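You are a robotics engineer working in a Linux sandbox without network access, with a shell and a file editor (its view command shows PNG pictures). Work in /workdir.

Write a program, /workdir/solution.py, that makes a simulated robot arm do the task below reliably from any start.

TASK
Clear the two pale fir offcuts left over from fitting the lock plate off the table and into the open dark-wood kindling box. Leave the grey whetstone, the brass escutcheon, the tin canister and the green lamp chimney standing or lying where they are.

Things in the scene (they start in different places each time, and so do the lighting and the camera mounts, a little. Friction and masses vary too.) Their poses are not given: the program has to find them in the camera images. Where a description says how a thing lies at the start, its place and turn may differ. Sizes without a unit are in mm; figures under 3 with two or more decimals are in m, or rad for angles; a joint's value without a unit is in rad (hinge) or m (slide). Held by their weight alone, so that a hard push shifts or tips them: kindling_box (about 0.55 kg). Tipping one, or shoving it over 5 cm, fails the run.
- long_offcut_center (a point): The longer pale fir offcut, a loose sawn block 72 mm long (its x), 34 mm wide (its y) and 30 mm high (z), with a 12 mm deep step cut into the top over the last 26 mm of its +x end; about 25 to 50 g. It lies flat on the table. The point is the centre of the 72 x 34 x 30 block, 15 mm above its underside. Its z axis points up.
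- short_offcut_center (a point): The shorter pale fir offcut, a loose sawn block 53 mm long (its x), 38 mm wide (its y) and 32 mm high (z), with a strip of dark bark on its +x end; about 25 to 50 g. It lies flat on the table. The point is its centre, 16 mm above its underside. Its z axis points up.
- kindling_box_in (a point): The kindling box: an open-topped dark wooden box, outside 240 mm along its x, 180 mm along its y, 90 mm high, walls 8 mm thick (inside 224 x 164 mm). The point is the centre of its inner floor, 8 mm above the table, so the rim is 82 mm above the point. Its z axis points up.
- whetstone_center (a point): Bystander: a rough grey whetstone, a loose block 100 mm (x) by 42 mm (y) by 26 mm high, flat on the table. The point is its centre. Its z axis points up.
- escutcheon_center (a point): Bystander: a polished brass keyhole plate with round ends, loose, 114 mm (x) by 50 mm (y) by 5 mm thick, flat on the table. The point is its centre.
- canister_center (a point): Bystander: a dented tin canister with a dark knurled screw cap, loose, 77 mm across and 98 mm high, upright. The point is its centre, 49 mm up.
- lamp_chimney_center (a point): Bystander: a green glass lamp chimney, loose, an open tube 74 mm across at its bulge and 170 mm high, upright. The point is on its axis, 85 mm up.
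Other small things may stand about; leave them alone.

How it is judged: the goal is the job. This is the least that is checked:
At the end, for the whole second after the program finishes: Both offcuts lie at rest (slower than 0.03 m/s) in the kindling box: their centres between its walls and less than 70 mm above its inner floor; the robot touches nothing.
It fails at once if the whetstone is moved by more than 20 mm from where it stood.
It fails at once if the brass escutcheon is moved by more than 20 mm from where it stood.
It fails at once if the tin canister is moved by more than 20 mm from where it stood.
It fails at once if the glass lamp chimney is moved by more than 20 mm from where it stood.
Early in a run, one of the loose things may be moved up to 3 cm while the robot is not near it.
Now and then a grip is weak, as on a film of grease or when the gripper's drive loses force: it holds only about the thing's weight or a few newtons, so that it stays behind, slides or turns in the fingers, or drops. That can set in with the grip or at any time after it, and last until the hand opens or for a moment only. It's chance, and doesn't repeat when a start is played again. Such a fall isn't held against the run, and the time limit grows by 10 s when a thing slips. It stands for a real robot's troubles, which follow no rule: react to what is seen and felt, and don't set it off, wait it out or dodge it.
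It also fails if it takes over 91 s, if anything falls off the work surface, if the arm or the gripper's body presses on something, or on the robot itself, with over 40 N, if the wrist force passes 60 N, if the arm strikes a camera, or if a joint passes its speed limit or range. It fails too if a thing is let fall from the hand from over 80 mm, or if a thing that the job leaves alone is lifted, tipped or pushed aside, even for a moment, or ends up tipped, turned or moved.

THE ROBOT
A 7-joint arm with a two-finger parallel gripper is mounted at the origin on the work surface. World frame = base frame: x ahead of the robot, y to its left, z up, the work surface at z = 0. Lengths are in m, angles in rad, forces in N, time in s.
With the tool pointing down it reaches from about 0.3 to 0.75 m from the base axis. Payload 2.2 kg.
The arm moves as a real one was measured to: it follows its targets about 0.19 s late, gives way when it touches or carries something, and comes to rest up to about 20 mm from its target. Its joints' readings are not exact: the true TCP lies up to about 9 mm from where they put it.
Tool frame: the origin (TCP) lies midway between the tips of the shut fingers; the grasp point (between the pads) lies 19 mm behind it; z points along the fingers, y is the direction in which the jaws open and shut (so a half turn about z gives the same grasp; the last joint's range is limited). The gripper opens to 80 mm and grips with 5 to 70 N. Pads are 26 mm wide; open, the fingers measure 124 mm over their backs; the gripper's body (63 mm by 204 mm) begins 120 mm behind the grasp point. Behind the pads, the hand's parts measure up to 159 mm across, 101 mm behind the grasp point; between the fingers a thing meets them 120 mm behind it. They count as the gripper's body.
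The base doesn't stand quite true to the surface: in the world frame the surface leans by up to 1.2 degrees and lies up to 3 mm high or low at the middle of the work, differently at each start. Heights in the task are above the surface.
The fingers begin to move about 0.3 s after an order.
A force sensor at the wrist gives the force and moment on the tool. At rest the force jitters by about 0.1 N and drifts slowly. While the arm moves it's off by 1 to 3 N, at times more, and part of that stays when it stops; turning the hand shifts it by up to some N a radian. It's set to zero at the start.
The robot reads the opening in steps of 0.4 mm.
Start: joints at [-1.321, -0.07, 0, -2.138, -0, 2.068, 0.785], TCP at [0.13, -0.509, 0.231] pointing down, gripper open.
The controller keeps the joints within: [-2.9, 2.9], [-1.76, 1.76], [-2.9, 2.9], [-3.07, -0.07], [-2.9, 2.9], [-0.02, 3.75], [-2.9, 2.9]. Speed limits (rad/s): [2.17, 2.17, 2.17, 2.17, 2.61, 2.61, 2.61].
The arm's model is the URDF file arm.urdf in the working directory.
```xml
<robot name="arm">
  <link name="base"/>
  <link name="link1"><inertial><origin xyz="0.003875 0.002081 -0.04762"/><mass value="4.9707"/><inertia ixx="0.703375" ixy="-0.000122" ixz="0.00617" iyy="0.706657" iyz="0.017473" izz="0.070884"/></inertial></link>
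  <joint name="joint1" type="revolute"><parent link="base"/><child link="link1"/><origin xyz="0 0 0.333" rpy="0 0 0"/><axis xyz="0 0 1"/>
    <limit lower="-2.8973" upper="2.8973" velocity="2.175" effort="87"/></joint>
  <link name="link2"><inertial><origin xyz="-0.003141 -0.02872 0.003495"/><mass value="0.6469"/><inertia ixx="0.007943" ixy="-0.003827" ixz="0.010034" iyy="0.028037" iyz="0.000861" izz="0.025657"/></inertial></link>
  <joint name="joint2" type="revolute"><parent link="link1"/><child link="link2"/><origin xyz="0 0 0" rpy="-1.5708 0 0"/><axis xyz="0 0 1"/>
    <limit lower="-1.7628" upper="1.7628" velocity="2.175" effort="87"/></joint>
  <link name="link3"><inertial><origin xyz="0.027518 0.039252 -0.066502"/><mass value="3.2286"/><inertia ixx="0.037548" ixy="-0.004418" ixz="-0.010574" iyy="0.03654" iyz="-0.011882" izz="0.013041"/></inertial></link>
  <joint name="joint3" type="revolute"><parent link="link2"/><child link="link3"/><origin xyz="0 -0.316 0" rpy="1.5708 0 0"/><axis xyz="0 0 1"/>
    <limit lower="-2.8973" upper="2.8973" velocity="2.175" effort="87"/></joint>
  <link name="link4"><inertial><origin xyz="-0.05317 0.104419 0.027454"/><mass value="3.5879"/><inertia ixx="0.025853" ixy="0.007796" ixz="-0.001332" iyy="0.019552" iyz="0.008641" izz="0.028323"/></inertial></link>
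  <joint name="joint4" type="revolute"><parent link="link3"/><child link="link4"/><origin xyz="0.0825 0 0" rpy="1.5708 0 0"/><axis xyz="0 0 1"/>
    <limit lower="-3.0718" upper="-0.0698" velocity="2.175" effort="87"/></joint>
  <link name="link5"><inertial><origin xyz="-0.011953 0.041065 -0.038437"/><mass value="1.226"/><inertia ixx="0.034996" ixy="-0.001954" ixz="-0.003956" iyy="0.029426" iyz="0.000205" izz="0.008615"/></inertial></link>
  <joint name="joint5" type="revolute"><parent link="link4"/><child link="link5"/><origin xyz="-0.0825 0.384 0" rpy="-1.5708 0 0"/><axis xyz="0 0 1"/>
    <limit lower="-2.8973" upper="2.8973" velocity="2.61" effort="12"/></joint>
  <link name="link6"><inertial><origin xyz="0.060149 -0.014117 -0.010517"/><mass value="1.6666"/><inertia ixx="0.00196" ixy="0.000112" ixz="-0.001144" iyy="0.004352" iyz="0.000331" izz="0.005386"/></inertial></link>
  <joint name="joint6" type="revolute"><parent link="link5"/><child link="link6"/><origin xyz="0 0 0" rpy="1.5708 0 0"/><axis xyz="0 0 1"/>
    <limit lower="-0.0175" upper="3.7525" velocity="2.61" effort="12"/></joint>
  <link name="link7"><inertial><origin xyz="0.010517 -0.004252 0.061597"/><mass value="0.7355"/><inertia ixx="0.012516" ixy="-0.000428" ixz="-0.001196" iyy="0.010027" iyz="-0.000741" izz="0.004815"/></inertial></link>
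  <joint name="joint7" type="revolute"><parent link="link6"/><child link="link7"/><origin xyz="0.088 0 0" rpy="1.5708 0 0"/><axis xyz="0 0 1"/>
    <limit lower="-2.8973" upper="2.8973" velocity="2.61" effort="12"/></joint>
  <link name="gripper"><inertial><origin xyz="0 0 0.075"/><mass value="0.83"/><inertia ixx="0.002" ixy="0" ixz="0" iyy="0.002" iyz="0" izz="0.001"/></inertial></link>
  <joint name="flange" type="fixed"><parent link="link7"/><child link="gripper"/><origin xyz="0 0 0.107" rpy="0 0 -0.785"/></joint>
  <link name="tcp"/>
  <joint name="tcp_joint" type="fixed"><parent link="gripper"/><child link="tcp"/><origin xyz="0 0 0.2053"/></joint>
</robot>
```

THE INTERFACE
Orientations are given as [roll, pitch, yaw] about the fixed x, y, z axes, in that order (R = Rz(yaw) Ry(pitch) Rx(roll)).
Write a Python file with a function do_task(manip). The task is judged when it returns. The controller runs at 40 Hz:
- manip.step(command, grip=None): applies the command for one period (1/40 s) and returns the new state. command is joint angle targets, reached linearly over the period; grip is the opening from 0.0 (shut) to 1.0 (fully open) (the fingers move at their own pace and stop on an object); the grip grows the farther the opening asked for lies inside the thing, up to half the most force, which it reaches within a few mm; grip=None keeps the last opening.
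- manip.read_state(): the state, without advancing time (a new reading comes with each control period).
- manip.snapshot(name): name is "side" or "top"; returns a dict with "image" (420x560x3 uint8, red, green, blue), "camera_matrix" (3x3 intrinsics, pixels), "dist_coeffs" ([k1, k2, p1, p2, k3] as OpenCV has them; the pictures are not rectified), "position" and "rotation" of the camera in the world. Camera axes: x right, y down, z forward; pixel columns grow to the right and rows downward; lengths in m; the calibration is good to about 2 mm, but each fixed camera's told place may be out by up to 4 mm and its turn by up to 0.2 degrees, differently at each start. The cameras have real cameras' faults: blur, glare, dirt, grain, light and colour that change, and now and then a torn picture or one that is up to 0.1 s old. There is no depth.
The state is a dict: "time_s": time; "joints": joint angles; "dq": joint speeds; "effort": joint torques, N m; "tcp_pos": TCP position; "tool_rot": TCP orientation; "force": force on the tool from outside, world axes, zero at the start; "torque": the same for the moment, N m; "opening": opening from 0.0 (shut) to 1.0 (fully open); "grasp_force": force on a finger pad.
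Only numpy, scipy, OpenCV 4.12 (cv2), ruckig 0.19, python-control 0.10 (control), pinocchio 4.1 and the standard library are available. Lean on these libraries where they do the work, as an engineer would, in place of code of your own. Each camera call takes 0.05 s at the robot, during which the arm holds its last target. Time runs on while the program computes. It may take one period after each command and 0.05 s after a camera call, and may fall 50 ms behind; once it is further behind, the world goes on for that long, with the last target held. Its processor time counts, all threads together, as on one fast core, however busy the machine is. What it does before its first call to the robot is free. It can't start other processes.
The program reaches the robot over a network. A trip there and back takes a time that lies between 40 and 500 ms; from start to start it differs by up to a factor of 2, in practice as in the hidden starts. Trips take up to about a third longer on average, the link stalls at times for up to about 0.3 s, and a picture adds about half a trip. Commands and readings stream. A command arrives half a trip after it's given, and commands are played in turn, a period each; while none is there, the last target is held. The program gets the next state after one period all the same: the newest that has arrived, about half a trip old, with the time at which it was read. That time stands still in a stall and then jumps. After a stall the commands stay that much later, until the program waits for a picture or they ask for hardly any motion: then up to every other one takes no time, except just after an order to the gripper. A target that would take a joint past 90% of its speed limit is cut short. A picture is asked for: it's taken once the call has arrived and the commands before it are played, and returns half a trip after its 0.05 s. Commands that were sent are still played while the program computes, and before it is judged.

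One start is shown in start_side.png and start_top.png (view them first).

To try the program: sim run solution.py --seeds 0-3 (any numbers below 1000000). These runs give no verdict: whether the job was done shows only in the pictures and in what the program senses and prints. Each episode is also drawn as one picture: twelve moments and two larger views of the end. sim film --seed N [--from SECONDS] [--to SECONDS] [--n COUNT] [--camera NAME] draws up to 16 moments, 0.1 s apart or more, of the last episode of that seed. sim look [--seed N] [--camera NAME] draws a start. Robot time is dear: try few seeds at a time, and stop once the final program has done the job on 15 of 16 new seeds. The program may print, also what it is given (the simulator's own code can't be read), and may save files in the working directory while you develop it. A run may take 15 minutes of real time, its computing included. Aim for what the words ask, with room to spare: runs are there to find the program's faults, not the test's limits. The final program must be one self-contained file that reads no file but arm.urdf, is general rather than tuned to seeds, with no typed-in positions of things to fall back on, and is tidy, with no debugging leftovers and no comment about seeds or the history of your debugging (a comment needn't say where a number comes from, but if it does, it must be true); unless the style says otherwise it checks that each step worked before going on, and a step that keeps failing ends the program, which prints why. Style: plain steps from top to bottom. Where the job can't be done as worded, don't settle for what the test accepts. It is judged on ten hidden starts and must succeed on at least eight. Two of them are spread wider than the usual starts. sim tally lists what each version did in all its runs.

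View /workdir/start_side.png

View /workdir/start_top.png

```bash
cd /workdir; ls -la; sim --help; sim run --help; sim look --help; sim film --help; nproc; python -V
```

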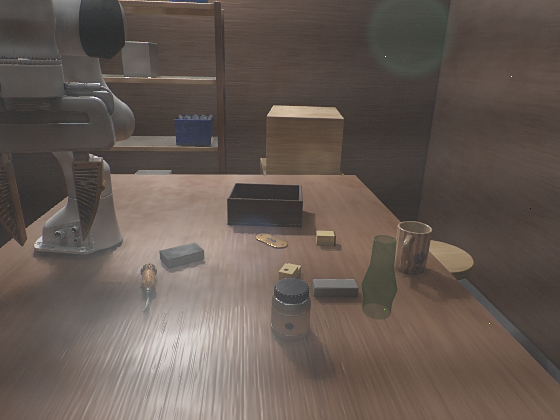

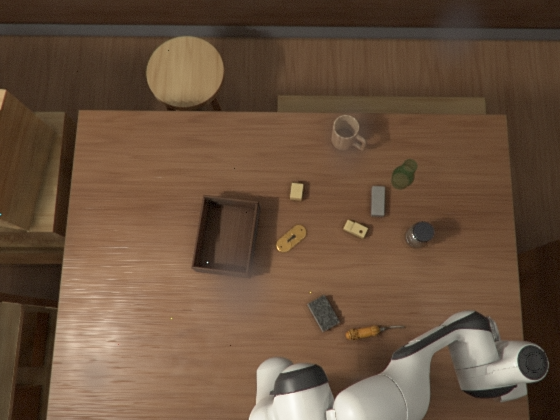

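```text
total 620
drwxr-xr-x  3 agent agent   4096 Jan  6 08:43 .
drwxr-xr-x 23 root  root    4096 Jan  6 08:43 ..
-rw-r--r--  1 agent agent   3568 Jan  1  1970 arm.urdf
drwxr-xr-x  2 agent agent   4096 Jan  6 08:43 pics
-rw-r--r--  1 agent agent 299382 Jan  1  1970 start_side.png
-rw-r--r--  1 agent agent 312507 Jan  1  1970 start_top.png
usage: sim [-h] {run,look,film,tally} ...

positional arguments:
  {run,look,film,tally}

options:
  -h, --help            show this help message and exit
usage: sim run [-h] [--seeds SEEDS] [--film] program

positional arguments:
  program

options:
  -h, --help     show this help message and exit
  --seeds SEEDS
  --film
usage: sim look [-h] [--seed SEED] [--camera CAMERA]

options:
  -h, --help       show this help message and exit
  --seed SEED
  --camera CAMERA
usage: sim film [-h] [--seed SEED] [--from START] [--to STOP] [--n N]
                [--camera CAMERA]

options:
  -h, --help       show this help message and exit
  --seed SEED
  --from START
  --to STOP
  --n N
  --camera CAMERA
4
Python 3.13.15
```

```bash
cd /workdir; for s in 0 1 2 3; do sim look --seed $s; done; ls pics; sim tally
```

```text
picture: /workdir/pics/look_1.png
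picture: /workdir/pics/look_2.png
picture: /workdir/pics/look_3.png
picture: /workdir/pics/look_4.png
look_1.png
look_2.png
look_3.png
look_4.png
no runs yet
```

View /workdir/pics/look_1.png

View /workdir/pics/look_2.png

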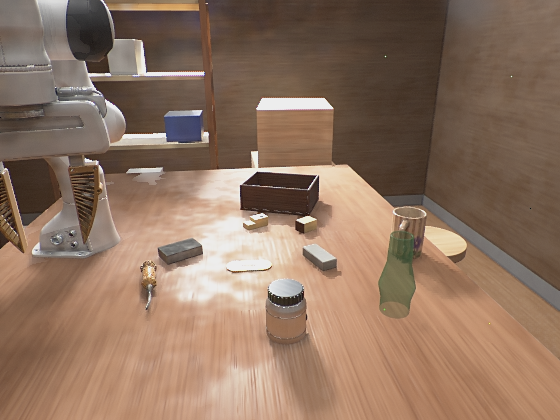

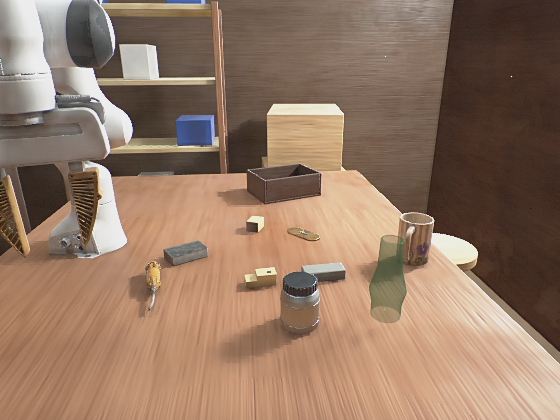

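```bash
cd /workdir; mkdir -p data; for s in $(seq 0 23); do for c in top side; do p=$(sim look --seed $s --camera $c | awk '{print $2}'); cp $p data/look_${c}_$s.png; done; done
python -c "
import cv2,numpy as np
for k in range(2):
  ims=[cv2.imread(f'data/look_top_{s}.png')[70:400,90:530] for s in range(12*k,12*k+12)]
  cv2.imwrite(f'm{k}.png',np.vstack([np.hstack(ims[i*4:i*4+4]) for i in range(3)]))
"; sim tally
```

View /workdir/m0.png

View /workdir/m1.png

```text
no runs yet
```

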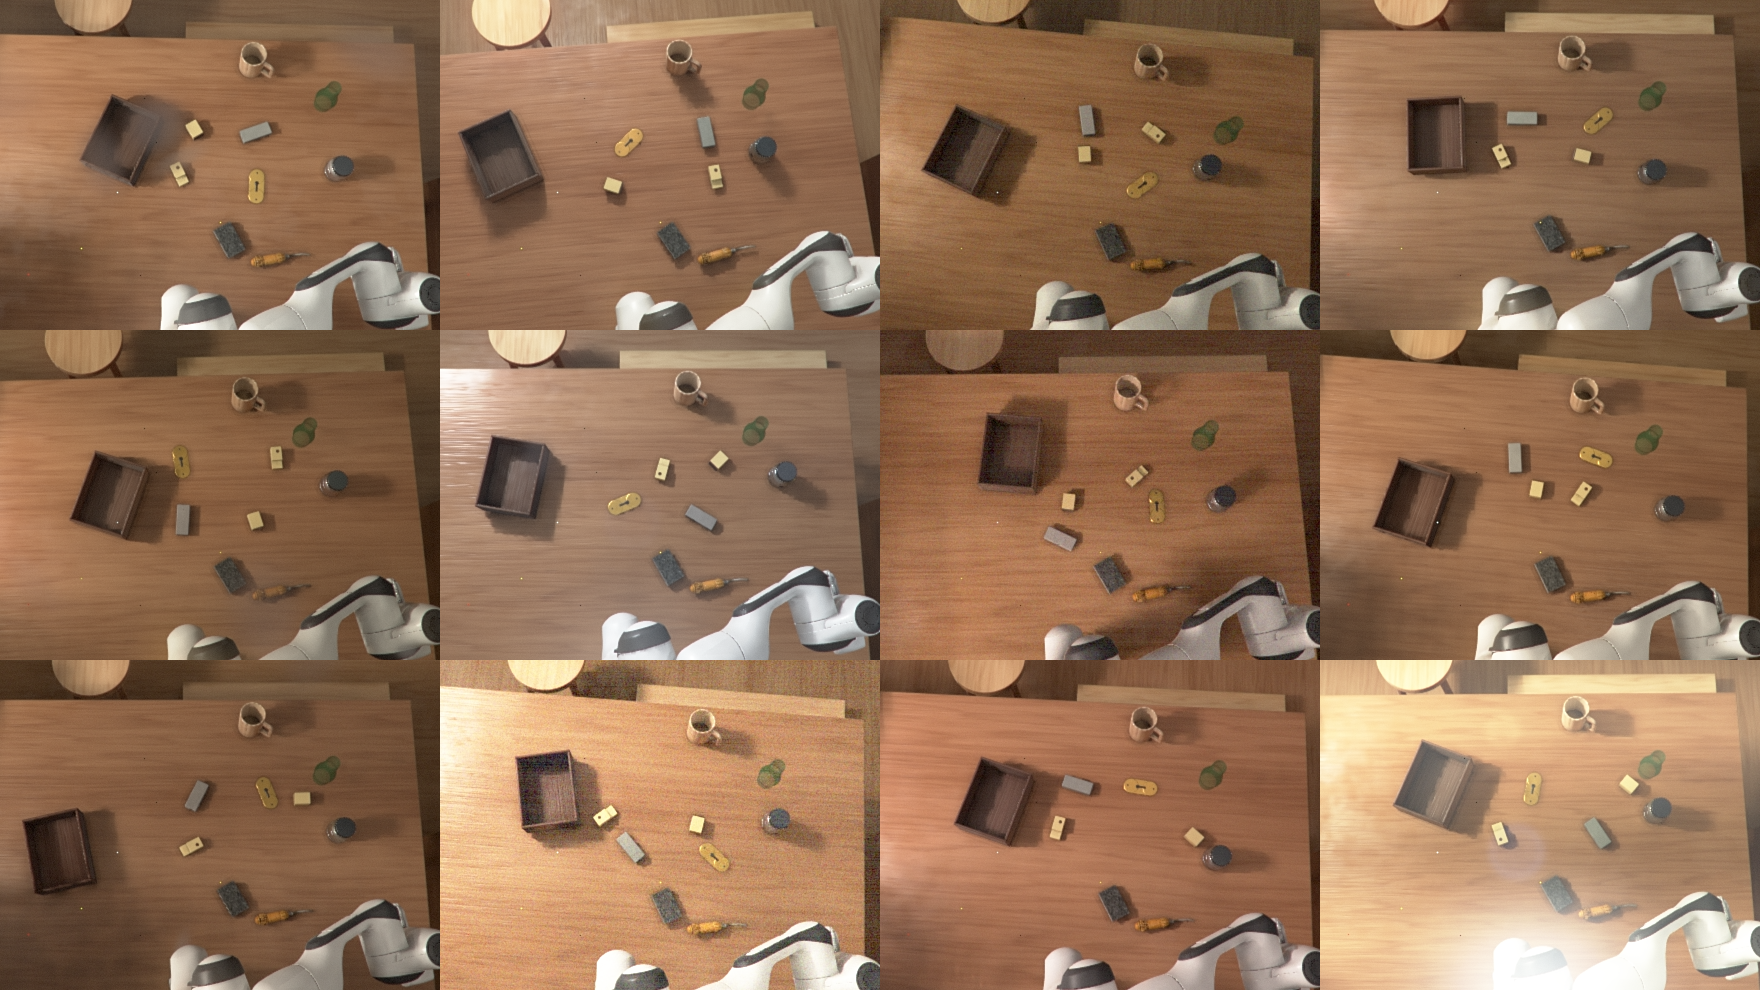

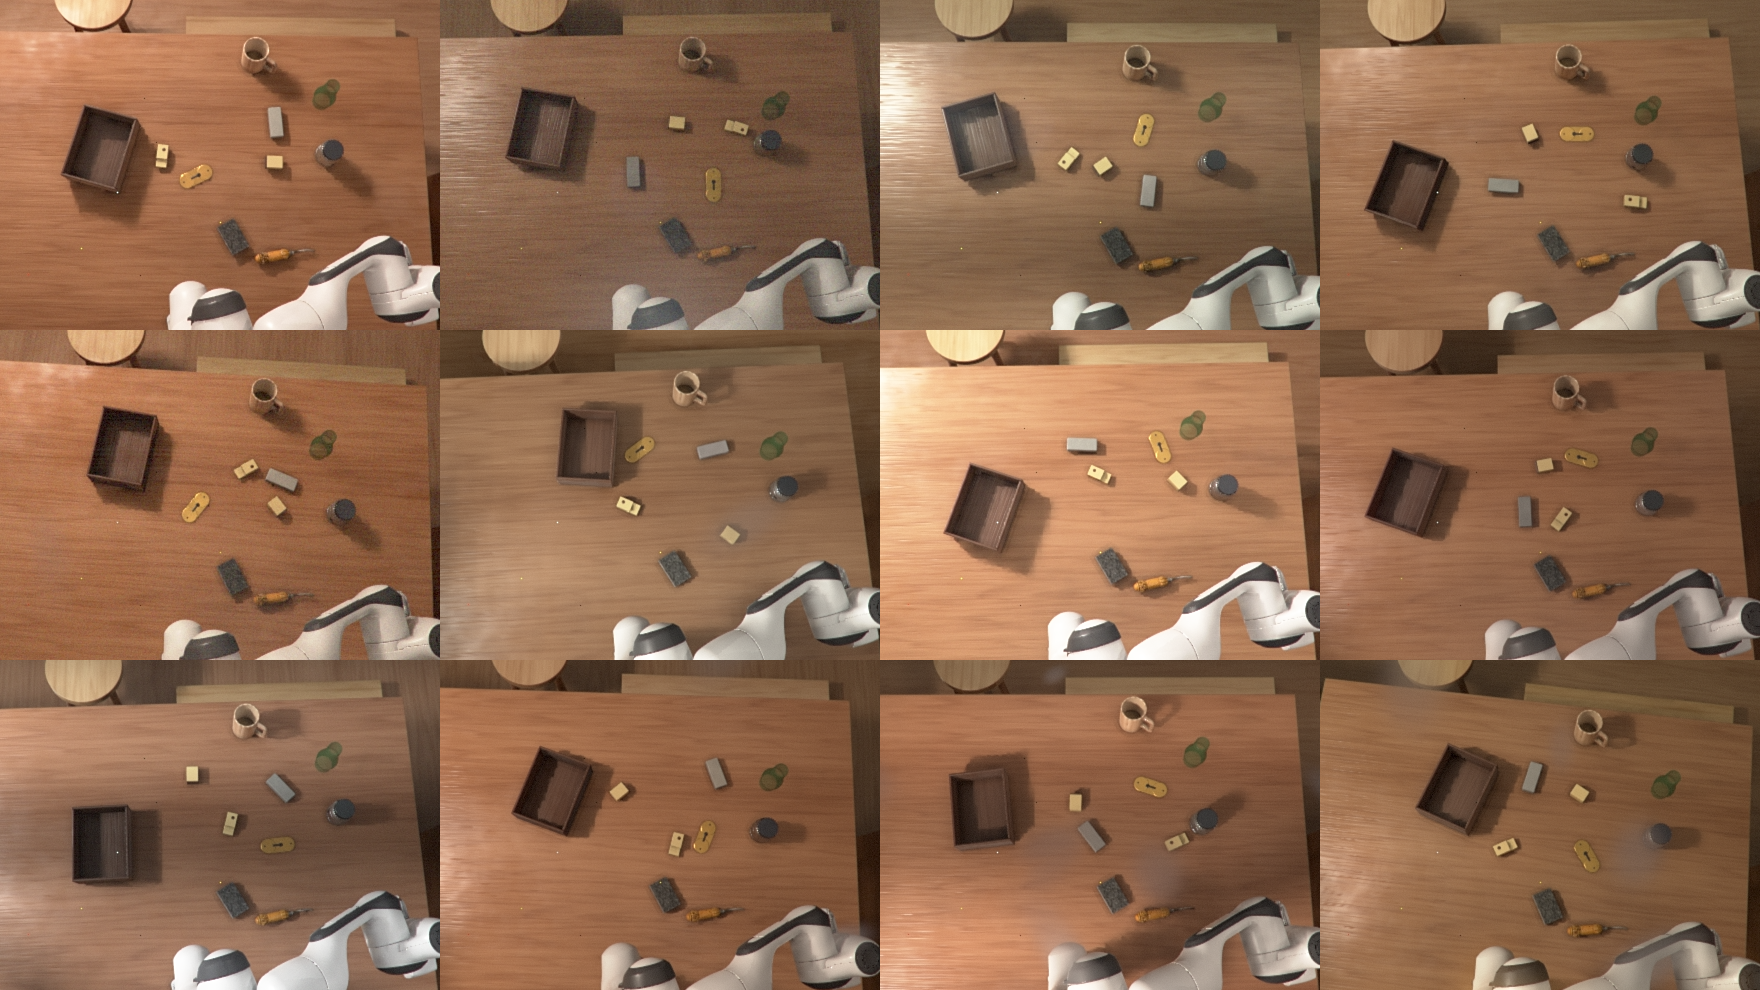

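```bash
cd /workdir; cat > cap.py <<'E'
import numpy as np, pickle, time, os
def do_task(manip):
    s0=manip.read_state()
    out=[]
    for n in ['top','side','top','side','top']:
        p=manip.snapshot(n); out.append((n,p,manip.read_state()['time_s']))
    i=0
    while os.path.exists(f'data/cap_{i}.pkl'): i+=1
    pickle.dump((s0,out),open(f'data/cap_{i}.pkl','wb'))
    print(i,[round(o[2],2) for o in out])
    if i==0:
        print(s0)
        for o in out[:2]: print({k:v for k,v in o[1].items() if k!='image'})
E
sim run cap.py --seeds 0; for s in 9 11 13 22; do sim run cap.py --seeds $s; done
```

```text
seed 0: ran (2.64 s)
  peaks (forces smoothed over 0.04 s; joint_speed as a share of its limit): {'wrist_N': 0.08, 'joint_speed': 0.0}
  printed:
    0 [0.19, 0.47, 0.72, 1.0, 1.26]
    {'time_s': 0.0, 'joints': array([-1.32101276e+00, -6.42495796e-02,  2.47989246e-05, -2.14085061e+00,
           -1.00721889e-07,  2.06739334e+00,  7.85024326e-01]), 'dq': array([-1.61725382e-03, -7.59346795e-05, -1.27456437e-03,  2.70147823e-04,
            3.41139039e-04,  2.64731537e-03,  3.84916560e-04]), 'effort': array([ -0.09746426, -28.76579056,  -0.11488771,  23.66281036,
             0.55371228,   2.68809351,   0.07445705]), 'tcp_pos': array([ 0.12930761, -0.50681566,  0.22666524]), 'tool_rot': array([ 3.14159075,  0.00920769, -1.3210123 ]), 'force': array([0., 0., 0.]), 'torque': array([-0.00294334, -0.00190386, -0.00442725]), 'grasp_force': 0.0, 'opening': 0.9991304347826087}
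    {'camera_matrix': array([[529.43333333,   0.        , 294.2       ],
           [  0.        , 529.43333333, 221.98333333],
           [  0.        ,   0.        ,   1.        ]]), 'dist_coeffs': array([-0.0024,  0.    ,  0.    ,  0.    ,  0.    ]), 'position': array([ 0.18592445, -0.04633688,  1.73472486]), 'rotation': array([-2.93910807,  0.00744211, -1.55030216])}
    {'camera_matrix': array([[403.77166667,   0.        , 279.5       ],
           [  0.        , 403.77166667, 209.5       ],
           [  0.        ,   0.        ,   1.        ]]), 'dist_coeffs': array([-0.,  0.,  0.,  0.,  0.]), 'position': array([ 0.40929842, -1.10255679,  0.48249693]), 'rotation': array([-1.92597887,  0.01383341, -0.11779847])}
1 run
seed 9: ran (2.66 s)
  peaks (forces smoothed over 0.04 s; joint_speed as a share of its limit): {'wrist_N': 0.07, 'joint_speed': 0.0}
  printed:
    1 [0.21, 0.47, 0.72, 0.99, 1.29]
1 run
seed 11: ran (2.93 s)
  peaks (forces smoothed over 0.04 s; joint_speed as a share of its limit): {'wrist_N': 0.09, 'joint_speed': 0.0}
  printed:
    2 [0.26, 0.54, 0.86, 1.19, 1.54]
1 run
seed 13: ran (2.58 s)
  peaks (forces smoothed over 0.04 s; joint_speed as a share of its limit): {'wrist_N': 0.07, 'joint_speed': 0.0}
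  printed:
    3 [0.18, 0.41, 0.72, 0.95, 1.21]
1 run
seed 22: ran (3.03 s)
  peaks (forces smoothed over 0.04 s; joint_speed as a share of its limit): {'wrist_N': 0.09, 'joint_speed': 0.0}
  printed:
    4 [0.18, 0.64, 0.97, 1.27, 1.62]
1 run
```

```bash
cd /workdir; python -c "
import cv2,numpy as np,pickle
rows=[]
for i in range(5):
  s,o=pickle.load(open(f'data/cap_{i}.pkl','rb'))
  for k in (0,1): print(i,o[k][1]['position'].round(3),o[k][1]['rotation'].round(3),o[k][1]['camera_matrix'][0],o[k][1]['dist_coeffs'])
  t=o[0][1]['image'][130:300,170:470,::-1]; sd=o[1][1]['image'][170:340,170:470,::-1]
  rows.append(cv2.resize(np.hstack([t,sd]),None,fx=3,fy=3,interpolation=cv2.INTER_CUBIC))
cv2.imwrite('m0.png',np.vstack(rows[:3]));cv2.imwrite('m1.png',np.vstack(rows[3:]))
"; ls pics | tail
```

View /workdir/m0.png

View /workdir/m1.png

```text
0 [ 0.186 -0.046  1.735] [-2.939  0.007 -1.55 ] [529.43333333   0.         294.2       ] [-0.0024  0.      0.      0.      0.    ]
0 [ 0.409 -1.103  0.482] [-1.926  0.014 -0.118] [403.77166667   0.         279.5       ] [-0.  0.  0.  0.  0.]
1 [ 0.223 -0.021  1.735] [-2.951 -0.011 -1.489] [529.43333333   0.         294.2       ] [-0.0024  0.      0.      0.      0.    ]
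1 [ 0.408 -1.073  0.499] [-1.942  0.012 -0.12 ] [403.77166667   0.         279.5       ] [-0.  0.  0.  0.  0.]
2 [ 0.185 -0.014  1.744] [-2.953  0.005 -1.574] [529.43333333   0.         294.2       ] [-0.0024  0.      0.      0.      0.    ]
2 [ 0.421 -1.108  0.498] [-1.931  0.012 -0.112] [403.77166667   0.         279.5       ] [-0.  0.  0.  0.  0.]
3 [ 0.231 -0.027  1.747] [-2.968  0.011 -1.587] [529.43333333   0.         294.2       ] [-0.0024  0.      0.      0.      0.    ]
3 [ 0.438 -1.099  0.491] [-1.947  0.026 -0.094] [403.77166667   0.         279.5       ] [-0.  0.  0.  0.  0.]
4 [ 0.197 -0.026  1.728] [-2.953  0.003 -1.57 ] [529.43333333   0.         294.2       ] [-0.0024  0.      0.      0.      0.    ]
4 [ 0.416 -1.093  0.49 ] [-1.915 -0.018 -0.096] [403.77166667   0.         279.5       ] [-0.  0.  0.  0.  0.]
look_48.png
look_49.png
look_5.png
look_50.png
look_51.png
look_52.png
look_6.png
look_7.png
look_8.png
look_9.png
```

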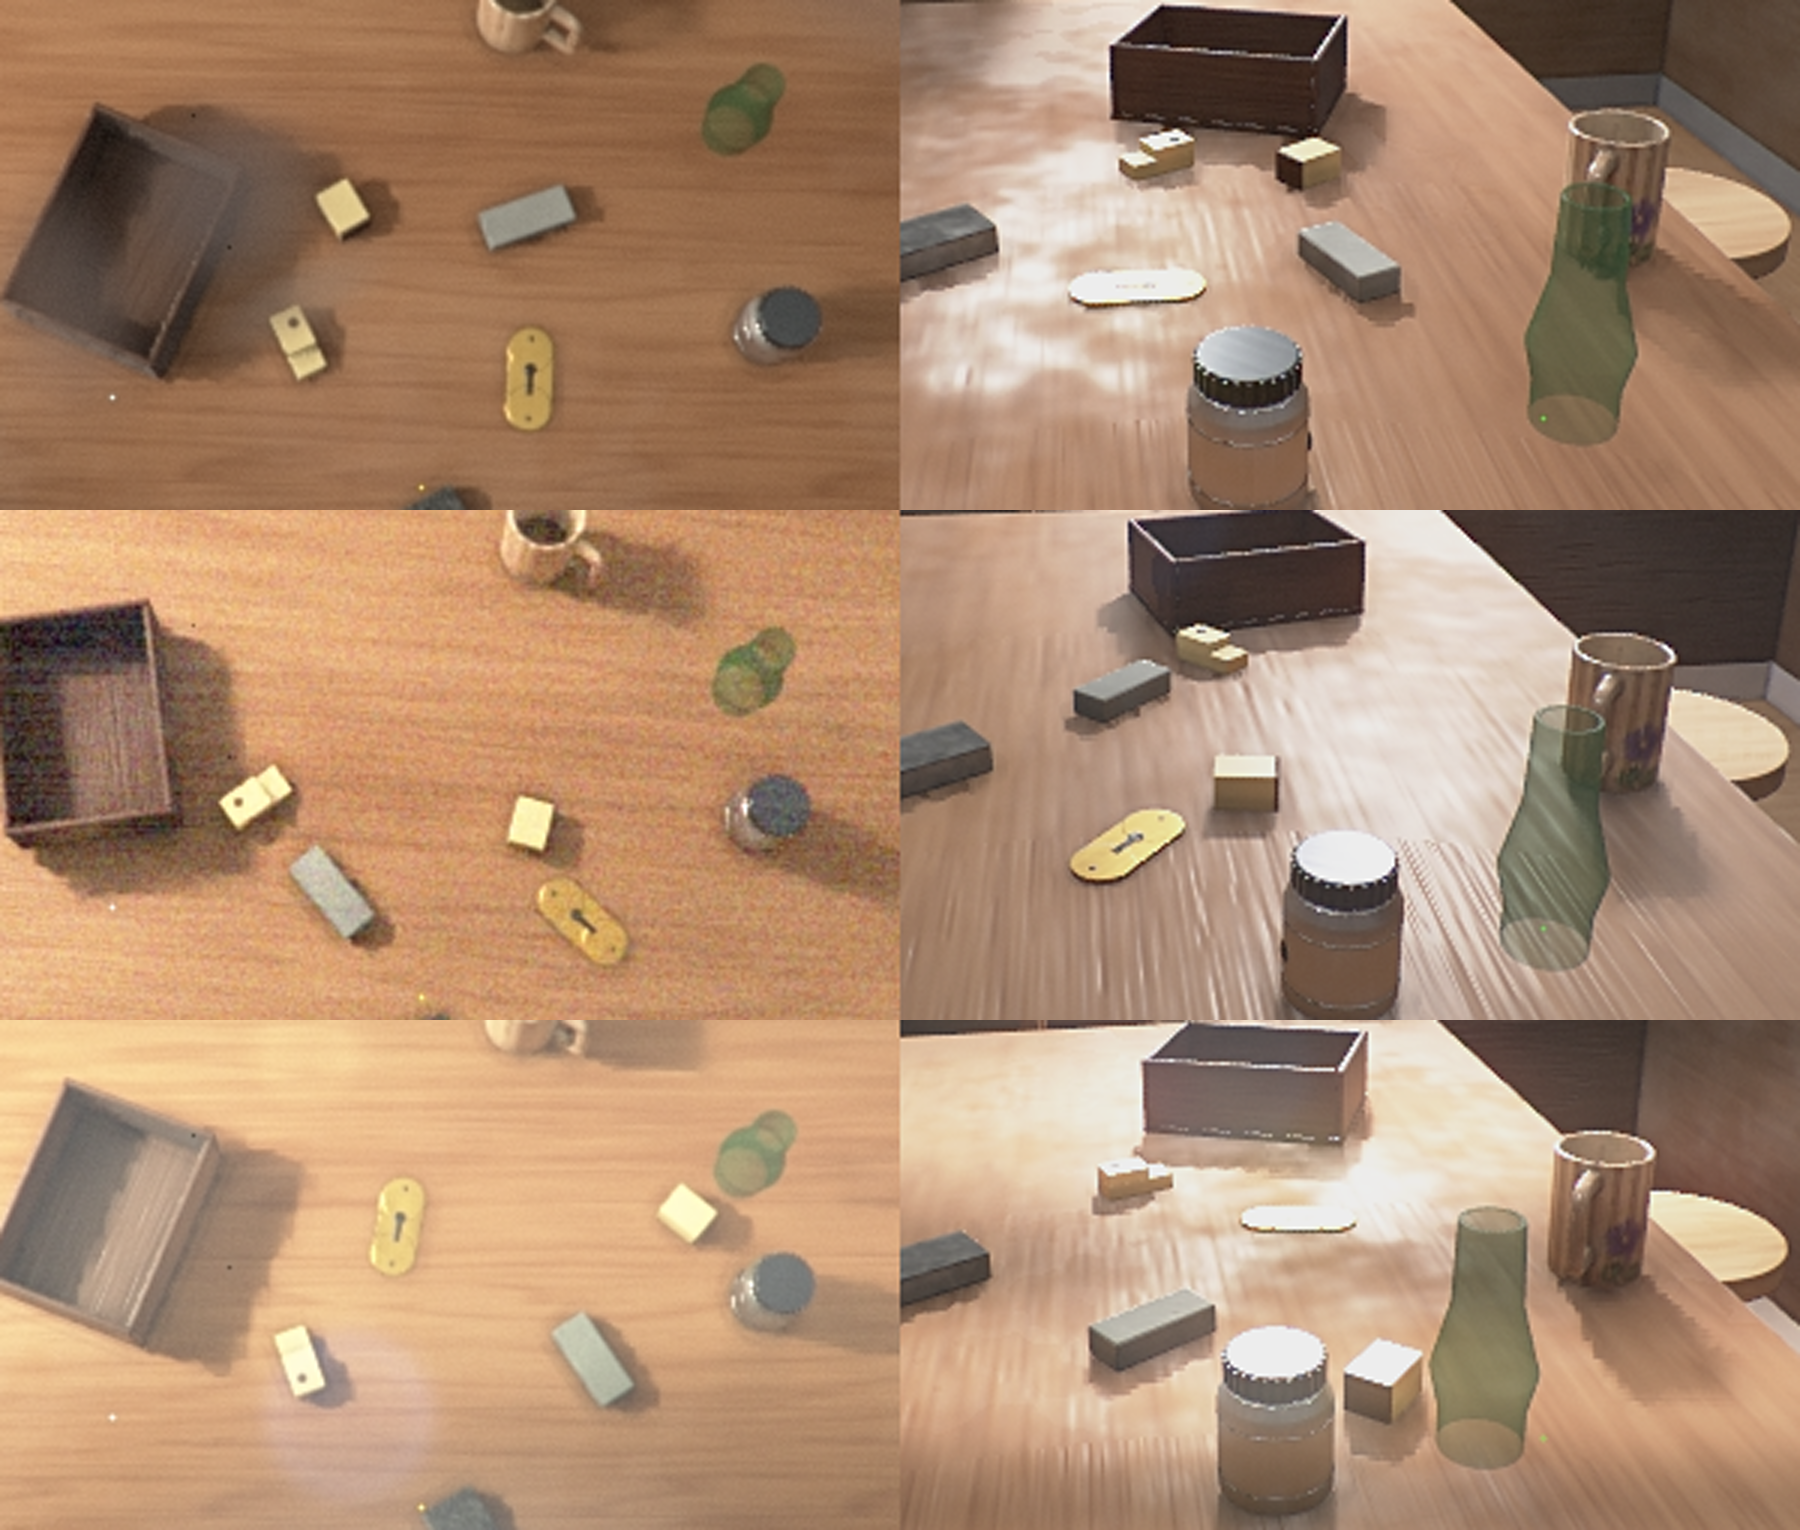

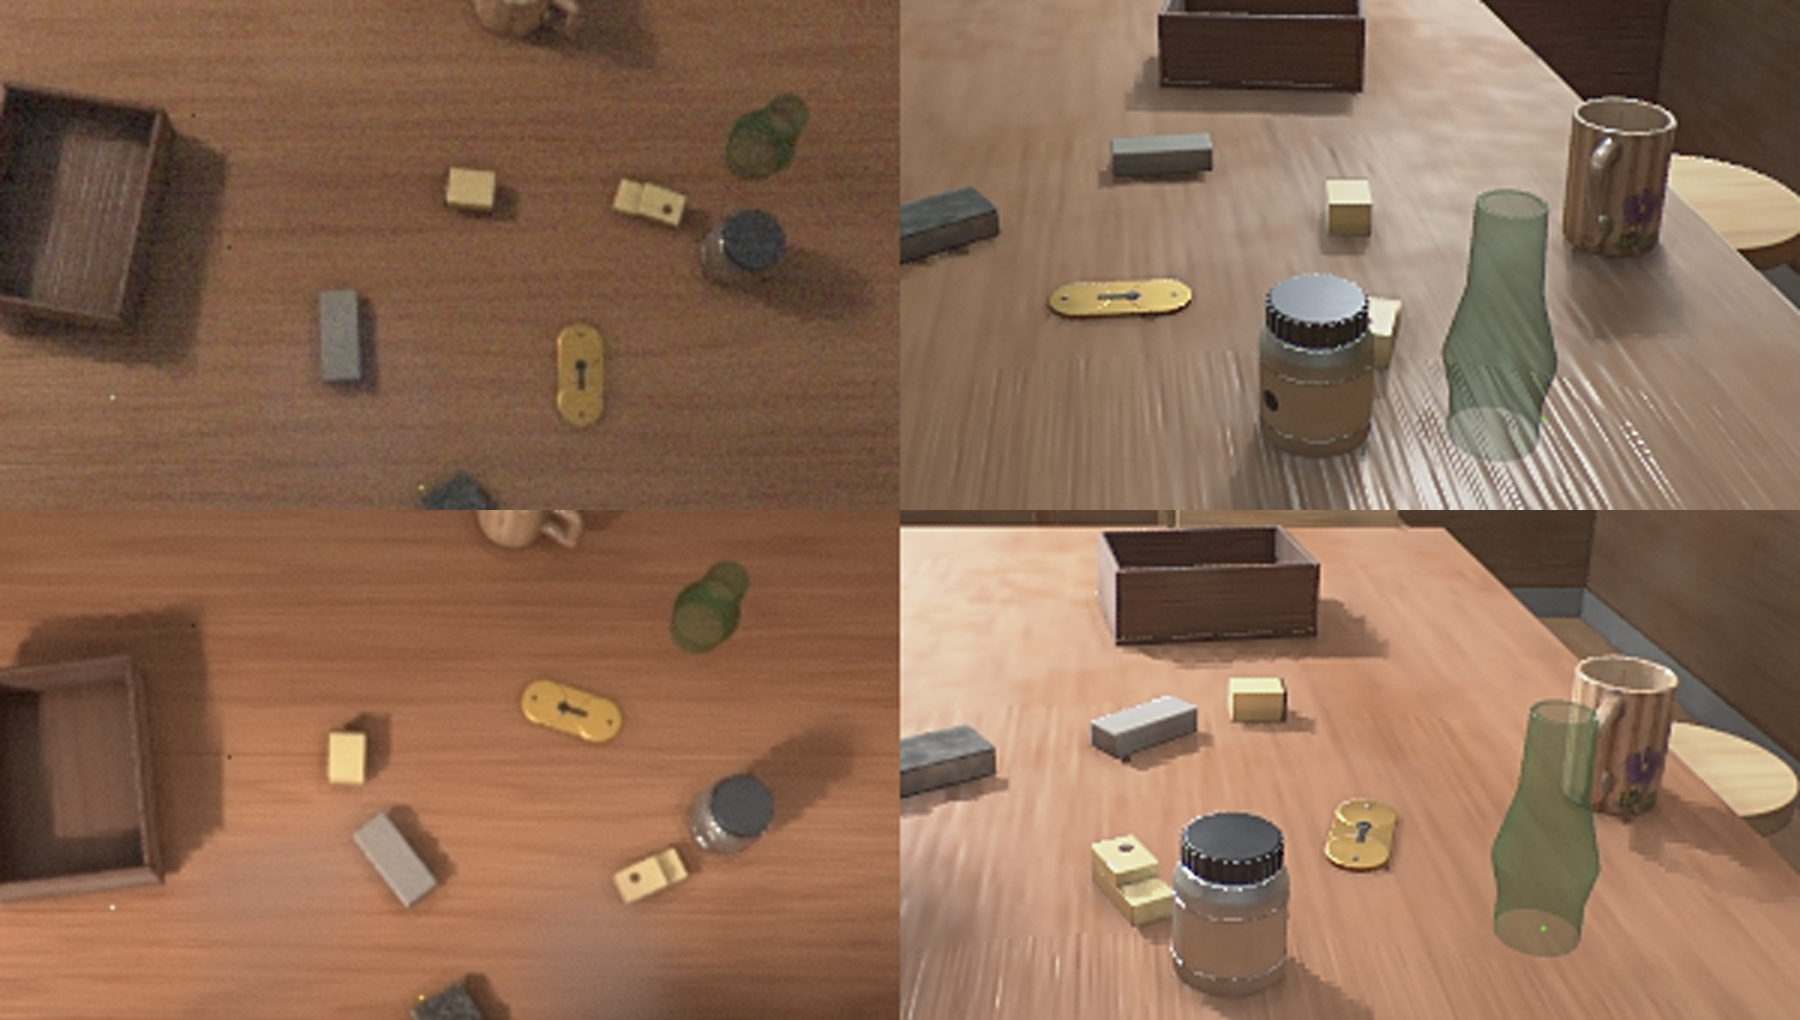

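```bash
cd /workdir; cat > probe.py <<'E'
import numpy as np, pickle, os, pinocchio as pin
from scipy.spatial.transform import Rotation as Rot
M=pin.buildModelFromUrdf('arm.urdf'); D=M.createData(); F=M.getFrameId('tcp')
def fk(q):
    pin.framesForwardKinematics(M,D,q); return D.oMf[F].translation.copy(),D.oMf[F].rotation.copy()
def ik(p,R,q):
    q=q.copy()
    for _ in range(100):
        a,B=fk(q); e=np.r_[p-a,pin.log3(R@B.T)]
        J=pin.computeFrameJacobian(M,D,q,F,pin.LOCAL_WORLD_ALIGNED)
        Jp=J.T@np.linalg.inv(J@J.T+1e-4*np.eye(6)); n=np.zeros(7); n[2]=-0.3*q[2]
        dq=Jp@e+(np.eye(7)-Jp@J)@n; q+=dq*min(1,0.3/np.abs(dq).max())
    return q
def ori(yaw,tilt=0): return (Rot.from_euler('z',yaw)*Rot.from_euler('y',-tilt)*Rot.from_euler('x',np.pi)).as_matrix()
def do_task(m):
    log=[];pics=[]; q=m.read_state()['joints'].copy()
    def step(c,g=None):
        s=m.step(c,g); log.append((c.copy(),g,s)); return s
    def hold(T,g=None):
        for _ in range(int(T*40)): s=step(q,g)
        return s
    def go(p,R,T):
        nonlocal q
        q1=ik(np.array(p),R,q); q0=q
        for u in np.linspace(0,1,int(T*40)):
            step(q0+(q1-q0)*(10*u**3-15*u**4+6*u**5))
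        q=q1; s=hold(0.8); print(p,'err mm',((s['tcp_pos']-p)*1e3).round(1),'dq',((s['joints']-q)*1e3).round(1),s['force'].round(1),s['time_s'])
    def snap(tag):
        for n in ('top','side'): pics.append((tag,n,m.snapshot(n),m.read_state()))
    snap('start')
    go([0.48,-0.05,0.26],ori(0,0.7),2.2); snap('tilt_open'); hold(1.2,0.); snap('tilt_shut')
    go([0.48,-0.05,0.22],ori(np.pi/2),1.8); snap('down_shut'); hold(1.2,1.); snap('down_open')
    go([0.36,0.2,0.2],ori(0),1.8)
    go([0.36,0.2,0.03],ori(0),1.3); snap('low')
    f0=m.read_state()['force']; z=0.03
    while z>-0.04:
        z-=0.0005; q=ik(np.array([0.36,0.2,z]),ori(0),q); s=step(q)
        if s['force'][2]-f0[2]>7: break
    s=hold(0.6); print('touch',z,s['tcp_pos'],s['force']-f0); snap('touch')
    go([0.36,0.2,0.2],ori(0),1.2); snap('end')
    pickle.dump((log,pics),open('data/probe.pkl','wb'))
E
sim run probe.py --seeds 0
python -c "
import cv2,numpy as np,pickle
log,pics=pickle.load(open('data/probe.pkl','rb'))
r=[np.hstack([pics[i][2]['image'],pics[i+1][2]['image']])[:,:,::-1] for i in range(0,len(pics),2)]
cv2.imwrite('m0.png',np.vstack([np.hstack([r[1],r[2]]),np.hstack([r[3],r[4]]),np.hstack([r[6],r[7]])]))
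"
```

View /workdir/m0.png

```text
seed 0: ran (22.72 s)
  peaks (forces smoothed over 0.04 s; joint_speed as a share of its limit): {'wrist_N': 14.36, 'joint_speed': 0.79}
  printed:
    [0.48, -0.05, 0.26] err mm [ -2.1  -0.4 -11.8] dq [-16.1  27.1  11.3  12.9 -26.3 -27.1  29.9] [-0.7 -0.6 -0.7] 3.475
    [0.48, -0.05, 0.22] err mm [-2.6  6.3 -7.6] dq [  6.6  -3.9   0.5 -25.3  12.   24.   17. ] [-0.8 -1.9  0.2] 8.3417
    [0.36, 0.2, 0.2] err mm [-2.6 -0.7 -6.1] dq [ -9.3  29.9   5.6  17.8  12.  -21.4 -19.4] [-1.1 -0.5 -0. ] 13.2333
    [0.36, 0.2, 0.03] err mm [-4.4 -3.3 -4. ] dq [ -9.3  11.5   5.6   7.9  12.  -21.8 -19.1] [-1.3 -0.6 -0. ] 15.325
    touch -0.005000000000000025 [0.35655126 0.19709029 0.00746966] [-4.46694408 -1.86802496 13.1025349 ]
    [0.36, 0.2, 0.2] err mm [ 0.5  0.9 -5.4] dq [ -9.2  12.5   5.6  -2.9  11.9  12.5 -19.1] [-1.2 -0.7  0.3] 20.8333
seed 0 drawn, picture: /workdir/pics/film_6_0.png
1 run
```

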